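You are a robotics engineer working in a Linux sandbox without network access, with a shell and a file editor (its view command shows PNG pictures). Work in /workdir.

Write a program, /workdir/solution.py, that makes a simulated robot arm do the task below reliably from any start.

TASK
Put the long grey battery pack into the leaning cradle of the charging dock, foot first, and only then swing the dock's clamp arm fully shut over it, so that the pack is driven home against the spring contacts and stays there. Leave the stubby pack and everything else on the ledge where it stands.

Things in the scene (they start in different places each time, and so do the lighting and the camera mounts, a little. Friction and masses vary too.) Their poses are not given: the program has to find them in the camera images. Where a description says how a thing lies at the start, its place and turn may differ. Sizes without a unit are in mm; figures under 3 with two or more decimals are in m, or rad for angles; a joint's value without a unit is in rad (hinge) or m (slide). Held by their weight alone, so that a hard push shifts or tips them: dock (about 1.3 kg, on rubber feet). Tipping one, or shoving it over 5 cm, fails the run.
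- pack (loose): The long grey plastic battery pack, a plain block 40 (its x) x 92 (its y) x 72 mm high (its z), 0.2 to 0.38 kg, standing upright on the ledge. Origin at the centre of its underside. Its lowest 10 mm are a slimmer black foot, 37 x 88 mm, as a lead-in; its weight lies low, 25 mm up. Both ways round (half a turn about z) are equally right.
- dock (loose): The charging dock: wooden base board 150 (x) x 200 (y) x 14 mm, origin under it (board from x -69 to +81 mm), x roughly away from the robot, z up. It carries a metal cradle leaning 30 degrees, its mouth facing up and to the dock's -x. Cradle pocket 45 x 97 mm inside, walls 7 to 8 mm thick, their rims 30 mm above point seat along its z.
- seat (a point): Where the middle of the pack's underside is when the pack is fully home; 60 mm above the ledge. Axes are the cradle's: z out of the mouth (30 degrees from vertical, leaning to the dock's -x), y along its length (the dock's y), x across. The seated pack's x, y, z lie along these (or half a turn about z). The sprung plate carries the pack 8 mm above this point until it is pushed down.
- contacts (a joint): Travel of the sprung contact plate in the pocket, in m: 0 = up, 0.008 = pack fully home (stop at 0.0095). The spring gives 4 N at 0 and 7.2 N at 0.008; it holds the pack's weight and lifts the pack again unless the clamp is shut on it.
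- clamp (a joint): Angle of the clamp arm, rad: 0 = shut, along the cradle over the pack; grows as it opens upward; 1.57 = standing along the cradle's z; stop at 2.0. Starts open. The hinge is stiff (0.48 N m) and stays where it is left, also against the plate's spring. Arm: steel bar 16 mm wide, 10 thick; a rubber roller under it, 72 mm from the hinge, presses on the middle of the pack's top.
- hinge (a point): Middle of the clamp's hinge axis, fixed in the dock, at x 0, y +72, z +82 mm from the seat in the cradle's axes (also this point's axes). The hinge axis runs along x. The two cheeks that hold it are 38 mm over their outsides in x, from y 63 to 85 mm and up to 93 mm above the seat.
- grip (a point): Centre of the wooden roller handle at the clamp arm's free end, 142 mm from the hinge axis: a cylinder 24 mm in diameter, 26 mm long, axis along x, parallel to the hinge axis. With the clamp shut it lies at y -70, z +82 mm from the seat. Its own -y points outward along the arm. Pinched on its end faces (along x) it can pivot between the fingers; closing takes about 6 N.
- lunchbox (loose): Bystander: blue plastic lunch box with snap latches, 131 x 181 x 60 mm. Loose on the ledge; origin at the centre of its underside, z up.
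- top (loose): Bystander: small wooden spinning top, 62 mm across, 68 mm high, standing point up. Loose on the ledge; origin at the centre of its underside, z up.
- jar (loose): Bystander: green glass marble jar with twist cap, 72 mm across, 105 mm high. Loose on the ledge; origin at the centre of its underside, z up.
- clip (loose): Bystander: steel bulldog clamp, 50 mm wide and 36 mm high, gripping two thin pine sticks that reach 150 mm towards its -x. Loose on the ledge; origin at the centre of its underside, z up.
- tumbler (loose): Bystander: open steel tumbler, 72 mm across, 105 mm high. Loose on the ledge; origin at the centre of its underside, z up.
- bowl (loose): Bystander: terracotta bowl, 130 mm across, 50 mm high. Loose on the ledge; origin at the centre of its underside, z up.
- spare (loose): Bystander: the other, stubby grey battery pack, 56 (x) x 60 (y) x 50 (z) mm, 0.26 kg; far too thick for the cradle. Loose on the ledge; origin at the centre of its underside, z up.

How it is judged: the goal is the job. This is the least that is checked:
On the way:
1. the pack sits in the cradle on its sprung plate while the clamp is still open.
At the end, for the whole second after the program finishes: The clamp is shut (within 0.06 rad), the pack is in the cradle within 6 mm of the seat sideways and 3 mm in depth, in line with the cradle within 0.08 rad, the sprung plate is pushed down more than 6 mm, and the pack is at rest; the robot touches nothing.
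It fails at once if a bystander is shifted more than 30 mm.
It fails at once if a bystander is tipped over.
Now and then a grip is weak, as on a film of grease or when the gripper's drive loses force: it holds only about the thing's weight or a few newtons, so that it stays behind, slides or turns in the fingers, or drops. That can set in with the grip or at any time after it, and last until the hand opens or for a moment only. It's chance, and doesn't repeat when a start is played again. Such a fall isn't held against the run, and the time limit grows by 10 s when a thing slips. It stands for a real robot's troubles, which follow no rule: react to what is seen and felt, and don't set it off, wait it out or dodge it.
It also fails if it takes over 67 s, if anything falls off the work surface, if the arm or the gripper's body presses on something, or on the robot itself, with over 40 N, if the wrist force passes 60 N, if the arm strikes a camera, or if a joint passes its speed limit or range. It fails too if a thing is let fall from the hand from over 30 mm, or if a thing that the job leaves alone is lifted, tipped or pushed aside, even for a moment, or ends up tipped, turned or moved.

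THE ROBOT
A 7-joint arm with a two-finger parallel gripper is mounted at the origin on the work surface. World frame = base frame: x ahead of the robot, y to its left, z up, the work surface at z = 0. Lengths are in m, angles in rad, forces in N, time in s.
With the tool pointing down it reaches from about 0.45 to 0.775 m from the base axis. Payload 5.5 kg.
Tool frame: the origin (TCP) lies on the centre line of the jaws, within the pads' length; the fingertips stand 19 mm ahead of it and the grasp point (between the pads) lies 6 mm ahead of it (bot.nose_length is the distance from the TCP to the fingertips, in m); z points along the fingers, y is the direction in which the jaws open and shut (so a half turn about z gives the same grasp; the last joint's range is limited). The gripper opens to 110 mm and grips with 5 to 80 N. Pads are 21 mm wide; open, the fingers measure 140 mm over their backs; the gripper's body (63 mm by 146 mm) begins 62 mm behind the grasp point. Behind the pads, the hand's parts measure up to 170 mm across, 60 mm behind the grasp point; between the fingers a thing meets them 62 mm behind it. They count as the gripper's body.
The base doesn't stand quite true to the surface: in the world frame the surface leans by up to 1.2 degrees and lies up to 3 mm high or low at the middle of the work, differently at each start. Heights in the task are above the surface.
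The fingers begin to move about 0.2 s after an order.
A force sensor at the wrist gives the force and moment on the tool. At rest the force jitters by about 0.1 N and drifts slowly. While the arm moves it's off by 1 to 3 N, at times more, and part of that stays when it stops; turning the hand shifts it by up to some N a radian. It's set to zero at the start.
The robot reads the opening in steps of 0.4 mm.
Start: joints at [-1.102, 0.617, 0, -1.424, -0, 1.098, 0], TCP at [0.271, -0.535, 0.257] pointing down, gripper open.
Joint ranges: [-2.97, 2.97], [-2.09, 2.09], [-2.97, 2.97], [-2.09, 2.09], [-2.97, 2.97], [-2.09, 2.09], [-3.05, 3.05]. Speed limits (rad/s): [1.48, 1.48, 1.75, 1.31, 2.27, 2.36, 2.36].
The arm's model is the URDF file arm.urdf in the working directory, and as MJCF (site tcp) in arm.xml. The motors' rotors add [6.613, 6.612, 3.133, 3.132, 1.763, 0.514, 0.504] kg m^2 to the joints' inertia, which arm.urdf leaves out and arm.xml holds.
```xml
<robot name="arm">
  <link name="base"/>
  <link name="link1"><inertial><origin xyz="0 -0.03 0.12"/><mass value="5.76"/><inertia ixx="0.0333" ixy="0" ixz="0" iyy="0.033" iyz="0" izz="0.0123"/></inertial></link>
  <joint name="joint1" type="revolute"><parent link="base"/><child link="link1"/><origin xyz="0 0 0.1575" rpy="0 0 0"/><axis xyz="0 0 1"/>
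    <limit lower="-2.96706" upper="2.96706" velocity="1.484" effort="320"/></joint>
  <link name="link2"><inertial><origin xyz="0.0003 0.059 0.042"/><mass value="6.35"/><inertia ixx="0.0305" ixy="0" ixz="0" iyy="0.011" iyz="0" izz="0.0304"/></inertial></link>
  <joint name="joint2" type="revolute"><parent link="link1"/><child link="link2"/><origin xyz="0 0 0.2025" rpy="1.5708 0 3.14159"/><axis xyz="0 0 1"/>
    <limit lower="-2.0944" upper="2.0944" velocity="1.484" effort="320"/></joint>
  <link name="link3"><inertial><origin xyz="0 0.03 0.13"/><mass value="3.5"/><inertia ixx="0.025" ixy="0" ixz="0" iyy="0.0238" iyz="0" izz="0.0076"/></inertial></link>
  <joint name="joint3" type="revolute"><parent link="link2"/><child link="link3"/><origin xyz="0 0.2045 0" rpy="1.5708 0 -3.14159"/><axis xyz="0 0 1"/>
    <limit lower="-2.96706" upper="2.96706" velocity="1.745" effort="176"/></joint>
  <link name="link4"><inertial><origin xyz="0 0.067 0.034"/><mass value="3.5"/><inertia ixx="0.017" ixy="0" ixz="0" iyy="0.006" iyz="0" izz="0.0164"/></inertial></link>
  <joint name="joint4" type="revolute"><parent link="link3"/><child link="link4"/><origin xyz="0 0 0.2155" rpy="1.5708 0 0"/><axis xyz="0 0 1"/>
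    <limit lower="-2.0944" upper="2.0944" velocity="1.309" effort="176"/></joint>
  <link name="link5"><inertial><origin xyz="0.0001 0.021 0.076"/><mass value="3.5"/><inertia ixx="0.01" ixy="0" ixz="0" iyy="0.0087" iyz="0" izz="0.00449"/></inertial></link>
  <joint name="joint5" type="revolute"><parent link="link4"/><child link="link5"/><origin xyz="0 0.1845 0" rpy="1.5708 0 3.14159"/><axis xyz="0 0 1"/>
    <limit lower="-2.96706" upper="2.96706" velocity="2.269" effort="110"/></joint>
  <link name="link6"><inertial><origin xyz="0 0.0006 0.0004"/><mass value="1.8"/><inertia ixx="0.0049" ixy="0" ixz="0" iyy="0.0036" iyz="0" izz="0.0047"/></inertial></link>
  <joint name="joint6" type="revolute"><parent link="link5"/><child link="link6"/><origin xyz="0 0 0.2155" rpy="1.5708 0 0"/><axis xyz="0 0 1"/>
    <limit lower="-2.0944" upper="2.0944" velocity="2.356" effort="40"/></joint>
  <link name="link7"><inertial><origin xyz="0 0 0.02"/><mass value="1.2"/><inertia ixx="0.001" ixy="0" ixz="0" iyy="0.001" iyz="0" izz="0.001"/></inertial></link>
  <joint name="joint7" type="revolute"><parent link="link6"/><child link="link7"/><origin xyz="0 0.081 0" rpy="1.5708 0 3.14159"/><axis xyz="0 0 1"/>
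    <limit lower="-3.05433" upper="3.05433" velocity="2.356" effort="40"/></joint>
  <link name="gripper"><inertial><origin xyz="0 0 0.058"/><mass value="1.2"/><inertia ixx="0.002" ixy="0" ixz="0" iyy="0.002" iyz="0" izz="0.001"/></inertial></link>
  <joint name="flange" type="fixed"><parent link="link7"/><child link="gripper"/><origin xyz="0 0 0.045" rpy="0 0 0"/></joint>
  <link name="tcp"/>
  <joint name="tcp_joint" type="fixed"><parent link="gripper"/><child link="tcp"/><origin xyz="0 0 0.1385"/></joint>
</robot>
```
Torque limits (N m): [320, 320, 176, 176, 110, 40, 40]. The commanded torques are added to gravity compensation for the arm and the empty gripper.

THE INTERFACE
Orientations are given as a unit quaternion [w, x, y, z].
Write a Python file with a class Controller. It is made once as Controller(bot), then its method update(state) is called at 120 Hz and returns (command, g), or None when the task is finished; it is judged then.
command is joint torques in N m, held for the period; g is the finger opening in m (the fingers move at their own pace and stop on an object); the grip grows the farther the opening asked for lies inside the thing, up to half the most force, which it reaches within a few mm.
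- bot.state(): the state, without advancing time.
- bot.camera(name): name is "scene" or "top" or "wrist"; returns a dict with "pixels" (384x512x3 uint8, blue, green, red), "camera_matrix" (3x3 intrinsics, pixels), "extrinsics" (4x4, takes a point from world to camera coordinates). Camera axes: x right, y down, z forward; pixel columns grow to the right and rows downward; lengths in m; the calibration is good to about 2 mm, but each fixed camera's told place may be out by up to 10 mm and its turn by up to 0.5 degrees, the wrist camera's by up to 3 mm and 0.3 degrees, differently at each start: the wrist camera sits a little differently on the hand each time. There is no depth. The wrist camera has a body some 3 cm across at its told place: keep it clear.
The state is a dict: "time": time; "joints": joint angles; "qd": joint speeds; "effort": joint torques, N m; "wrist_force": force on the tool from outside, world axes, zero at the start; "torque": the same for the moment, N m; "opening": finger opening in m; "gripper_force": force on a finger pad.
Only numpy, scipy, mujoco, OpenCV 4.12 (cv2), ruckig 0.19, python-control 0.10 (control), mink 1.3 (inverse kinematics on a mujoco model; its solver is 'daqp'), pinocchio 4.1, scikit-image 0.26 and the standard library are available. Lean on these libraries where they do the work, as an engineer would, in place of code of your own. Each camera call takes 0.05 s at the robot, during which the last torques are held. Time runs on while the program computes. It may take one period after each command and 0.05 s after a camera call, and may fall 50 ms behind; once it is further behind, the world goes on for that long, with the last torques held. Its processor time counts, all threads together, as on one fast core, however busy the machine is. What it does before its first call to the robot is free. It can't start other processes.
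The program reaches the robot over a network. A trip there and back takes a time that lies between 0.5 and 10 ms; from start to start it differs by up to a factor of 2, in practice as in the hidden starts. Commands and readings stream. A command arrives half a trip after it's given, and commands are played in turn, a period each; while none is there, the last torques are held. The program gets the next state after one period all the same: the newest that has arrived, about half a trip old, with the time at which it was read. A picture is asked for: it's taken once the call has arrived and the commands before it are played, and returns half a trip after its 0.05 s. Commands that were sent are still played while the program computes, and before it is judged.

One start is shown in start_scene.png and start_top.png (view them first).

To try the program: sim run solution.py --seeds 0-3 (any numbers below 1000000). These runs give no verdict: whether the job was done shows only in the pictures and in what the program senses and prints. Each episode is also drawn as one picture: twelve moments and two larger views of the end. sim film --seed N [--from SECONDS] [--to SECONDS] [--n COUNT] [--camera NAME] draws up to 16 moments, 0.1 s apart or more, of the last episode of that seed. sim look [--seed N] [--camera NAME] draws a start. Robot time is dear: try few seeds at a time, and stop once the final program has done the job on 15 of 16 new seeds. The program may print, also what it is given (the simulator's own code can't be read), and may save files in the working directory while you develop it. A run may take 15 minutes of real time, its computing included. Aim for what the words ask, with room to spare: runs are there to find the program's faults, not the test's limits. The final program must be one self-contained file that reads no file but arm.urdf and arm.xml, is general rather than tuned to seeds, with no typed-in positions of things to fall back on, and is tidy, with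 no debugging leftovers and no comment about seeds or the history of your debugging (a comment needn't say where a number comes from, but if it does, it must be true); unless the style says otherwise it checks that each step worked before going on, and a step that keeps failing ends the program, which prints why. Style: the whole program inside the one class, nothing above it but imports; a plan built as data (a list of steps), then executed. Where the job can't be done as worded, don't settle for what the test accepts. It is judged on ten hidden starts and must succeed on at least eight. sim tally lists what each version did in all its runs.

```bash
cd /workdir; ls -la; cat arm.xml; sim --help; nproc; python -V
```

View /workdir/start_scene.png

View /workdir/start_top.png

```text
total 524
drwxr-xr-x  3 agent agent   4096 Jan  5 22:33 .
drwxr-xr-x 23 root  root    4096 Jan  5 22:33 ..
-rw-r--r--  1 agent agent   3287 Jan  1  1970 arm.urdf
-rw-r--r--  1 agent agent   2241 Jan  1  1970 arm.xml
drwxr-xr-x  2 agent agent   4096 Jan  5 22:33 pics
-rw-r--r--  1 agent agent 255011 Jan  1  1970 start_scene.png
-rw-r--r--  1 agent agent 256580 Jan  1  1970 start_top.png
<mujoco model="arm">
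  <compiler angle="radian" eulerseq="XYZ"/>
  <worldbody>
    <body name="link1" pos="0 0 0.1575" euler="0 0 0">
      <joint name="joint1" axis="0 0 1" range="-2.96706 2.96706" armature="6.61"/>
      <inertial pos="0 -0.03 0.12" mass="5.76" fullinertia="0.0333 0.033 0.0123 0 0 0"/>
      <body name="link2" pos="0 0 0.2025" euler="1.5708 0 3.14159">
        <joint name="joint2" axis="0 0 1" range="-2.0944 2.0944" armature="6.61"/>
        <inertial pos="0.0003 0.059 0.042" mass="6.35" fullinertia="0.0305 0.011 0.0304 0 0 0"/>
        <body name="link3" pos="0 0.2045 0" euler="1.5708 0 -3.14159">
          <joint name="joint3" axis="0 0 1" range="-2.96706 2.96706" armature="3.13"/>
          <inertial pos="0 0.03 0.13" mass="3.5" fullinertia="0.025 0.0238 0.0076 0 0 0"/>
          <body name="link4" pos="0 0 0.2155" euler="1.5708 0 0">
            <joint name="joint4" axis="0 0 1" range="-2.0944 2.0944" armature="3.13"/>
            <inertial pos="0 0.067 0.034" mass="3.5" fullinertia="0.017 0.006 0.0164 0 0 0"/>
            <body name="link5" pos="0 0.1845 0" euler="1.5708 0 3.14159">
              <joint name="joint5" axis="0 0 1" range="-2.96706 2.96706" armature="1.76"/>
              <inertial pos="0.0001 0.021 0.076" mass="3.5" fullinertia="0.01 0.0087 0.00449 0 0 0"/>
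              <body name="link6" pos="0 0 0.2155" euler="1.5708 0 0">
                <joint name="joint6" axis="0 0 1" range="-2.0944 2.0944" armature="0.514"/>
                <inertial pos="0 0.0006 0.0004" mass="1.8" fullinertia="0.0049 0.0036 0.0047 0 0 0"/>
                <body name="link7" pos="0 0.081 0" euler="1.5708 0 3.14159">
                  <joint name="joint7" axis="0 0 1" range="-3.05433 3.05433" armature="0.504"/>
                  <inertial pos="0 0 0.02" mass="1.2" fullinertia="0.001 0.001 0.001 0 0 0"/>
                  <body name="gripper" pos="0 0 0.045" euler="0 0 0">
                    <inertial pos="0 0 0.058" mass="1.2" diaginertia="0.002 0.002 0.001"/>
                    <site name="tcp" pos="0 0 0.1385"/>
                  </body>
                </body>
              </body>
            </body>
          </body>
        </body>
      </body>
    </body>
  </worldbody>
</mujoco>usage: sim [-h] {run,look,film,tally} ...

positional arguments:
  {run,look,film,tally}

options:
  -h, --help            show this help message and exit
4
Python 3.13.15
```

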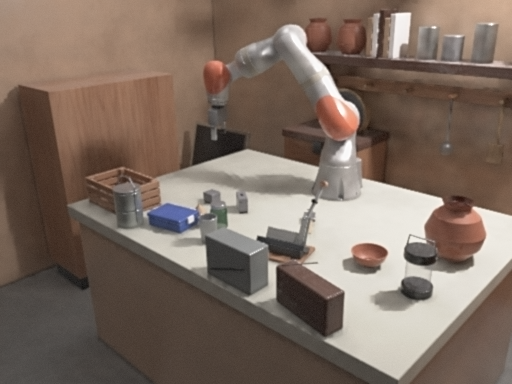

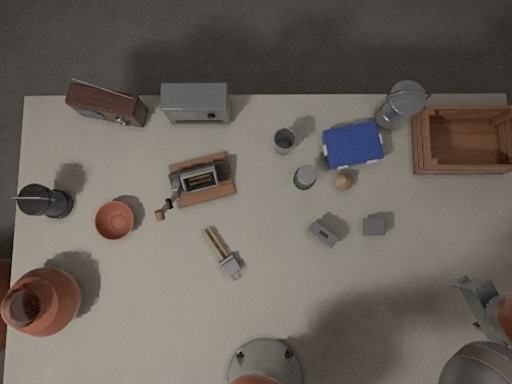

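```bash
cd /workdir; for c in run look film tally; do sim $c --help; done; for s in 1 2 3 4 5 6; do sim look --seed $s --camera top; done; sim look --seed 1 --camera wrist; ls pics
```

```text
usage: sim run [-h] [--seeds SEEDS] [--film] program

positional arguments:
  program

options:
  -h, --help     show this help message and exit
  --seeds SEEDS
  --film
usage: sim look [-h] [--seed SEED] [--camera CAMERA]

options:
  -h, --help       show this help message and exit
  --seed SEED
  --camera CAMERA
usage: sim film [-h] [--seed SEED] [--from START] [--to STOP] [--n N]
                [--camera CAMERA]

options:
  -h, --help       show this help message and exit
  --seed SEED
  --from START
  --to STOP
  --n N
  --camera CAMERA
usage: sim tally [-h] [program]

positional arguments:
  program

options:
  -h, --help  show this help message and exit
picture: /workdir/pics/look_1.png
picture: /workdir/pics/look_2.png
picture: /workdir/pics/look_3.png
picture: /workdir/pics/look_4.png
picture: /workdir/pics/look_5.png
picture: /workdir/pics/look_6.png
picture: /workdir/pics/look_7.png
look_1.png
look_2.png
look_3.png
look_4.png
look_5.png
look_6.png
look_7.png
```

```bash
cd /workdir; python -c "
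import cv2,numpy as np
I=[cv2.imread(f'pics/look_{i}.png') for i in range(1,8)]
print([i.shape for i in I])
cv2.imwrite('m.png',np.vstack([np.hstack(I[:3]),np.hstack(I[3:6])]))"
```

View /workdir/m.png

View /workdir/pics/look_7.png

```text
[(384, 512, 3), (384, 512, 3), (384, 512, 3), (384, 512, 3), (384, 512, 3), (384, 512, 3), (384, 512, 3)]
```

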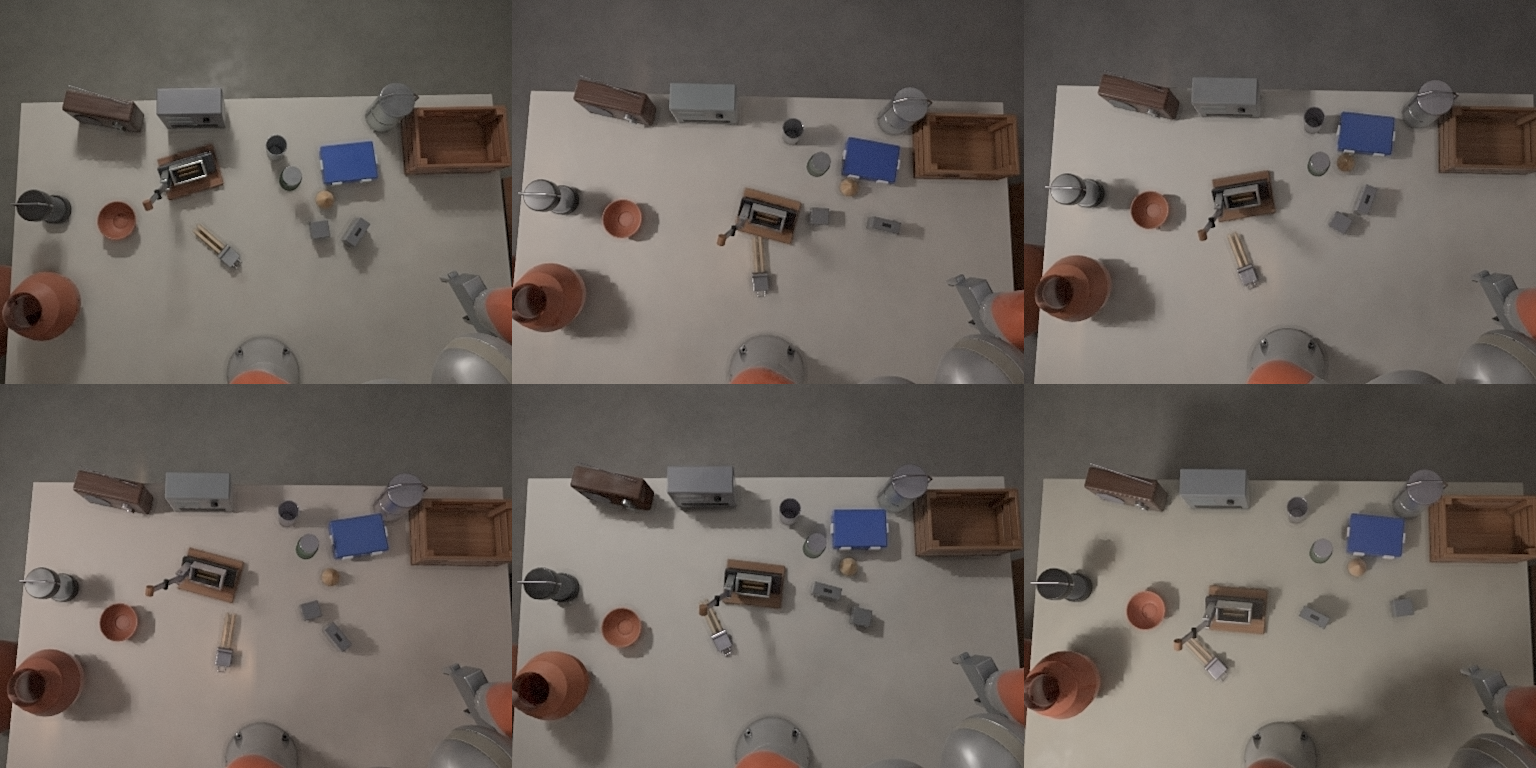

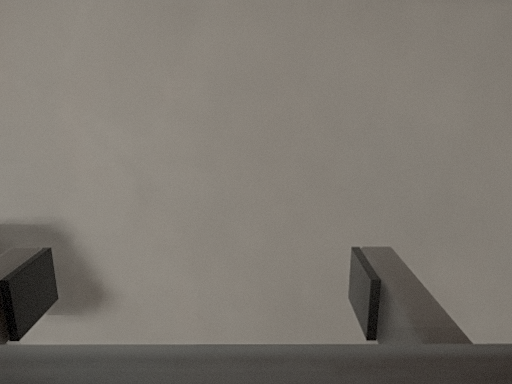

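```bash
cd /workdir; mkdir -p dev data; cat > dev/p0.py <<'E'
import numpy as np, mujoco, pickle
class Controller:
    def __init__(s,bot):
        m=mujoco.MjModel.from_xml_path('arm.xml'); d=mujoco.MjData(m)
        st=bot.state(); print(st, [a for a in dir(bot) if a[0]!='_'], bot.nose_length)
        d.qpos[:]=st['joints']; mujoco.mj_forward(m,d)
        T=np.eye(4); T[:3,:3]=d.site_xmat[0].reshape(3,3); T[:3,3]=d.site_xpos[0]
        np.set_printoptions(precision=4,suppress=True)
        print(T)
        for n in ['top','scene','wrist']:
            c=bot.camera(n); print(n,c.keys(),c['camera_matrix'],np.linalg.inv(c['extrinsics']),sep='\n')
        print(np.linalg.inv(T)@np.linalg.inv(c['extrinsics']))
    def update(s,st): return None
E
sim run dev/p0.py --seeds 1
```

```text
seed 1: ran (1.45 s)
  peaks (forces smoothed over 0.04 s; joint_speed as a share of its limit): {'wrist_N': 0.5, 'joint_speed': 0.01}
  printed:
    {'time': 0.0, 'joints': array([-1.10200799e+00,  6.17864877e-01,  1.45168512e-06, -1.42482669e+00,
            1.88632512e-05,  1.09830459e+00, -2.09900739e-06]), 'qd': array([-0.00332159, -0.00018433,  0.00416202,  0.00321683,  0.00230995,
            0.00302047,  0.00169569]), 'effort': array([ 9.02144730e-01, -5.99427785e+01,  1.70912307e-02,  2.48719990e+01,
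           -5.49929838e-01, -7.22915267e-04,  4.66452428e-02]), 'wrist_force': array([0., 0., 0.]), 'torque': array([ 0.00310155, -0.00709621,  0.00209949]), 'gripper_force': 0.0, 'opening': 0.110466} ['Unreachable', 'camera', 'nose_length', 'state'] 0.019
    [[-0.4518  0.8921  0.0003  0.271 ]
     [ 0.8921  0.4518 -0.0005 -0.535 ]
     [-0.0006  0.     -1.      0.256 ]
     [ 0.      0.      0.      1.    ]]
    top
    dict_keys(['pixels', 'camera_matrix', 'extrinsics'])
    [[381.877    0.     255.8016]
     [  0.     381.877  197.8515]
     [  0.       0.       1.    ]]
    [[-0.02   -0.9943  0.1052  0.4396]
     [-0.9998  0.0203  0.0022  0.0232]
     [-0.0043 -0.1051 -0.9945  1.3181]
     [ 0.      0.      0.      1.    ]]
    scene
    dict_keys(['pixels', 'camera_matrix', 'extrinsics'])
    [[494.579    0.     260.6135]
     [  0.     494.579  191.4002]
     [  0.       0.       1.    ]]
    [[-0.6907  0.2526 -0.6775  1.8645]
     [ 0.7228  0.2659 -0.6378  1.2589]
     [ 0.0191 -0.9303 -0.3663  0.8461]
     [ 0.      0.      0.      1.    ]]
    wrist
    dict_keys(['pixels', 'camera_matrix', 'extrinsics'])
    [[400.1544   0.     256.7899]
     [  0.     400.1544 194.7665]
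     [  0.       0.       1.    ]]
    [[-0.8923 -0.436  -0.1166  0.2839]
     [-0.4514  0.8623  0.2297 -0.6009]
     [ 0.0004  0.2576 -0.9662  0.3732]
     [ 0.      0.      0.      1.    ]]
    [[ 0.0005  0.9661  0.2582 -0.0647]
     [-1.      0.0006 -0.0003 -0.0182]
     [-0.0004 -0.2582  0.9661 -0.1171]
     [ 0.      0.      0.      1.    ]]
1 run
```

```bash
cd /workdir; cat > dev/p1.py <<'E'
import numpy as np, mujoco, pickle, mink, time
from scipy.spatial.transform import Rotation as Ro
class Controller:
    def __init__(s,bot):
        s.m=mujoco.MjModel.from_xml_path('arm.xml'); s.d=mujoco.MjData(s.m); s.bot=bot
        s.cfg=mink.Configuration(s.m); s.task=mink.FrameTask('tcp','site',1.0,0.3); s.post=mink.PostureTask(s.m,cost=np.array([0,0,.01,0,0,0,0])); s.post.set_target(np.zeros(7))
        s.lim=[mink.ConfigurationLimit(s.m,min_distance_from_limits=0.03)]
        s.st=bot.state(); s.q=s.st['joints'].copy(); s.v=np.zeros(7); s.a=np.zeros(7); s.I=np.zeros(7); s.g=0.11
        s.log=[]; s.shots=[]; s.gen=s.run()
    def fk(s,q):
        s.d.qpos[:]=q; mujoco.mj_kinematics(s.m,s.d); T=np.eye(4); T[:3,:3]=s.d.site_xmat[0].reshape(3,3); T[:3,3]=s.d.site_xpos[0]; return T
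    def ik(s,T,q):
        s.cfg.update(q); s.task.set_target(mink.SE3.from_matrix(T)); t=time.process_time()
        for i in range(40):
            v=mink.solve_ik(s.cfg,[s.task,s.post],1.,'daqp',damping=1e-5,limits=s.lim); v*=min(1,.3/max(abs(v).max(),1e-9)); s.cfg.integrate_inplace(v,1.)
        print('ik',np.round(s.cfg.q,2),np.linalg.norm(s.task.compute_error(s.cfg)).round(4),time.process_time()-t)
        return s.cfg.q.copy()
    def move(s,q):
        q0=s.q.copy(); D=q-q0; T=max(0.8,(abs(D)*1.875/np.array([1.48,1.48,1.75,1.31,2.27,2.36,2.36])/.7).max()); n=int(T*120)
        for i in range(1,n+1):
            u=i/n; s.q=q0+D*(10*u**3-15*u**4+6*u**5); s.v=D*(30*u*u-60*u**3+30*u**4)/T; s.a=D*(60*u-180*u*u+120*u**3)/T/T; yield
        for i in range(40): yield
    def shot(s,n):
        c=s.bot.camera(n); c['name']=n; c['T']=s.fk(s.st['joints']); c['open']=s.st['opening']; s.shots.append(c); return c
    def run(s):
        c=s.shot('top'); yield; s.shot('scene'); yield; w=s.shot('wrist'); X=np.linalg.inv(w['T'])@np.linalg.inv(w['extrinsics'])
        def pt(u,v,z):
            C=np.linalg.inv(c['extrinsics']); r=C[:3,:3]@np.linalg.solve(c['camera_matrix'],[u,v,1]); return C[:3,3]+r*(z-C[2,3])/r[2]
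        dock=pt(186,173,.08); pack=pt(356,231,.06)
        for p,yaw,lean,tilt,dist in [(pack,0,0,0,.3),(pack,-90,0,0,.26),(dock,-73,0,0,.36),(dock,-73,30,0,.3),(dock,-73,25,25,.28),(dock,17,15,0,.42),(dock,107,20,0,.42)]:
            R=Ro.from_euler('z',17 if p is dock else 0,degrees=True)*Ro.from_euler('y',-lean,degrees=True)*Ro.from_euler('x',tilt,degrees=True)*Ro.from_euler('z',yaw-(17 if p is dock else 0),degrees=True)*Ro.from_euler('y',np.pi)
            T=np.eye(4); T[:3,:3]=R.as_matrix(); T[:3,3]=p-T[:3,:3]@(X@[0,-.12*dist,dist,1])[:3]
            if yaw==17:
                U=s.fk(s.q); U[2,3]+=.15; yield from s.move(s.ik(U,s.q))
            yield from s.move(s.ik(T,s.q)); s.shot('wrist'); yield; s.shot('scene'); yield
        for g in (.04,0.0):
            s.g=g
            for i in range(150): yield
            s.shot('wrist')
        pickle.dump((s.shots,s.log),open('data/p1.pkl','wb'))
    def update(s,st):
        s.st=st
        try: next(s.gen)
        except StopIteration: return None
        d=s.d; d.qpos[:]=st['joints']; d.qvel[:]=s.v; s.m.opt.gravity[:]=0; mujoco.mj_forward(s.m,d)
        e=s.q-st['joints']; s.I+=e/120; w=22
        acc=s.a+w*w*(e+4*s.I)+1.6*w*(s.v-st['qd']); tau=np.zeros(7); mujoco.mj_mulM(s.m,d,tau,acc); tau+=d.qfrc_bias
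        s.log.append(np.r_[st['time'],s.q,e,s.v,st['qd'],tau,st['wrist_force'],st['torque'],st['opening'],st['gripper_force']])
        return tau,s.g
E
sim run dev/p1.py --seeds 1; python -c "import matplotlib; print(matplotlib.__version__)"
```

```bash
cd /workdir; mkdir -p looks; time (for s in $(seq 7 36); do f=$(sim look --seed $s --camera top | awk '{print $2}'); cp $f looks/top_$s.png; done); for s in 1 2 3 4 5 6; do cp pics/look_$s.png looks/top_$s.png; done
```

```text
seed 1: ran (19.09 s)
  peaks (forces smoothed over 0.04 s; joint_speed as a share of its limit): {'wrist_N': 4.71, 'joint_speed': 0.7}
  printed:
    ik [-0.58  0.47 -0.   -1.71 -0.    0.96 -0.58] 0.0 0.004019757999999984
    ik [-0.52  0.58 -0.   -1.65 -0.    0.91  1.05] 0.0 0.001900363000000016
    ik [ 0.38  0.89 -0.   -0.78  0.    1.47  1.66] 0.0 0.0008938619999999675
    ik [ 0.44  0.48  0.   -1.79 -0.21  0.36  1.89] 0.0 0.0019326029999999772
    ik [ 0.1   0.64 -0.   -1.61  0.82  0.73  0.7 ] 0.0 0.0005350909999999875
    ik [ 0.1   0.46 -0.   -1.46  0.63  0.97  0.98] 0.0 0.0
    ik [ 0.42  0.43 -0.   -1.44 -0.04  1.01  0.14] 0.0 0.0
    ik [ 0.39  0.3   0.   -1.67 -0.04  0.83 -1.46] 0.0 0.0015981829999999198
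seed 1 drawn, picture: /workdir/pics/film_2_1.png
1 run
3.11.2
```

```text

real	0m28.011s
user	0m0.720s
sys	0m0.180s
```

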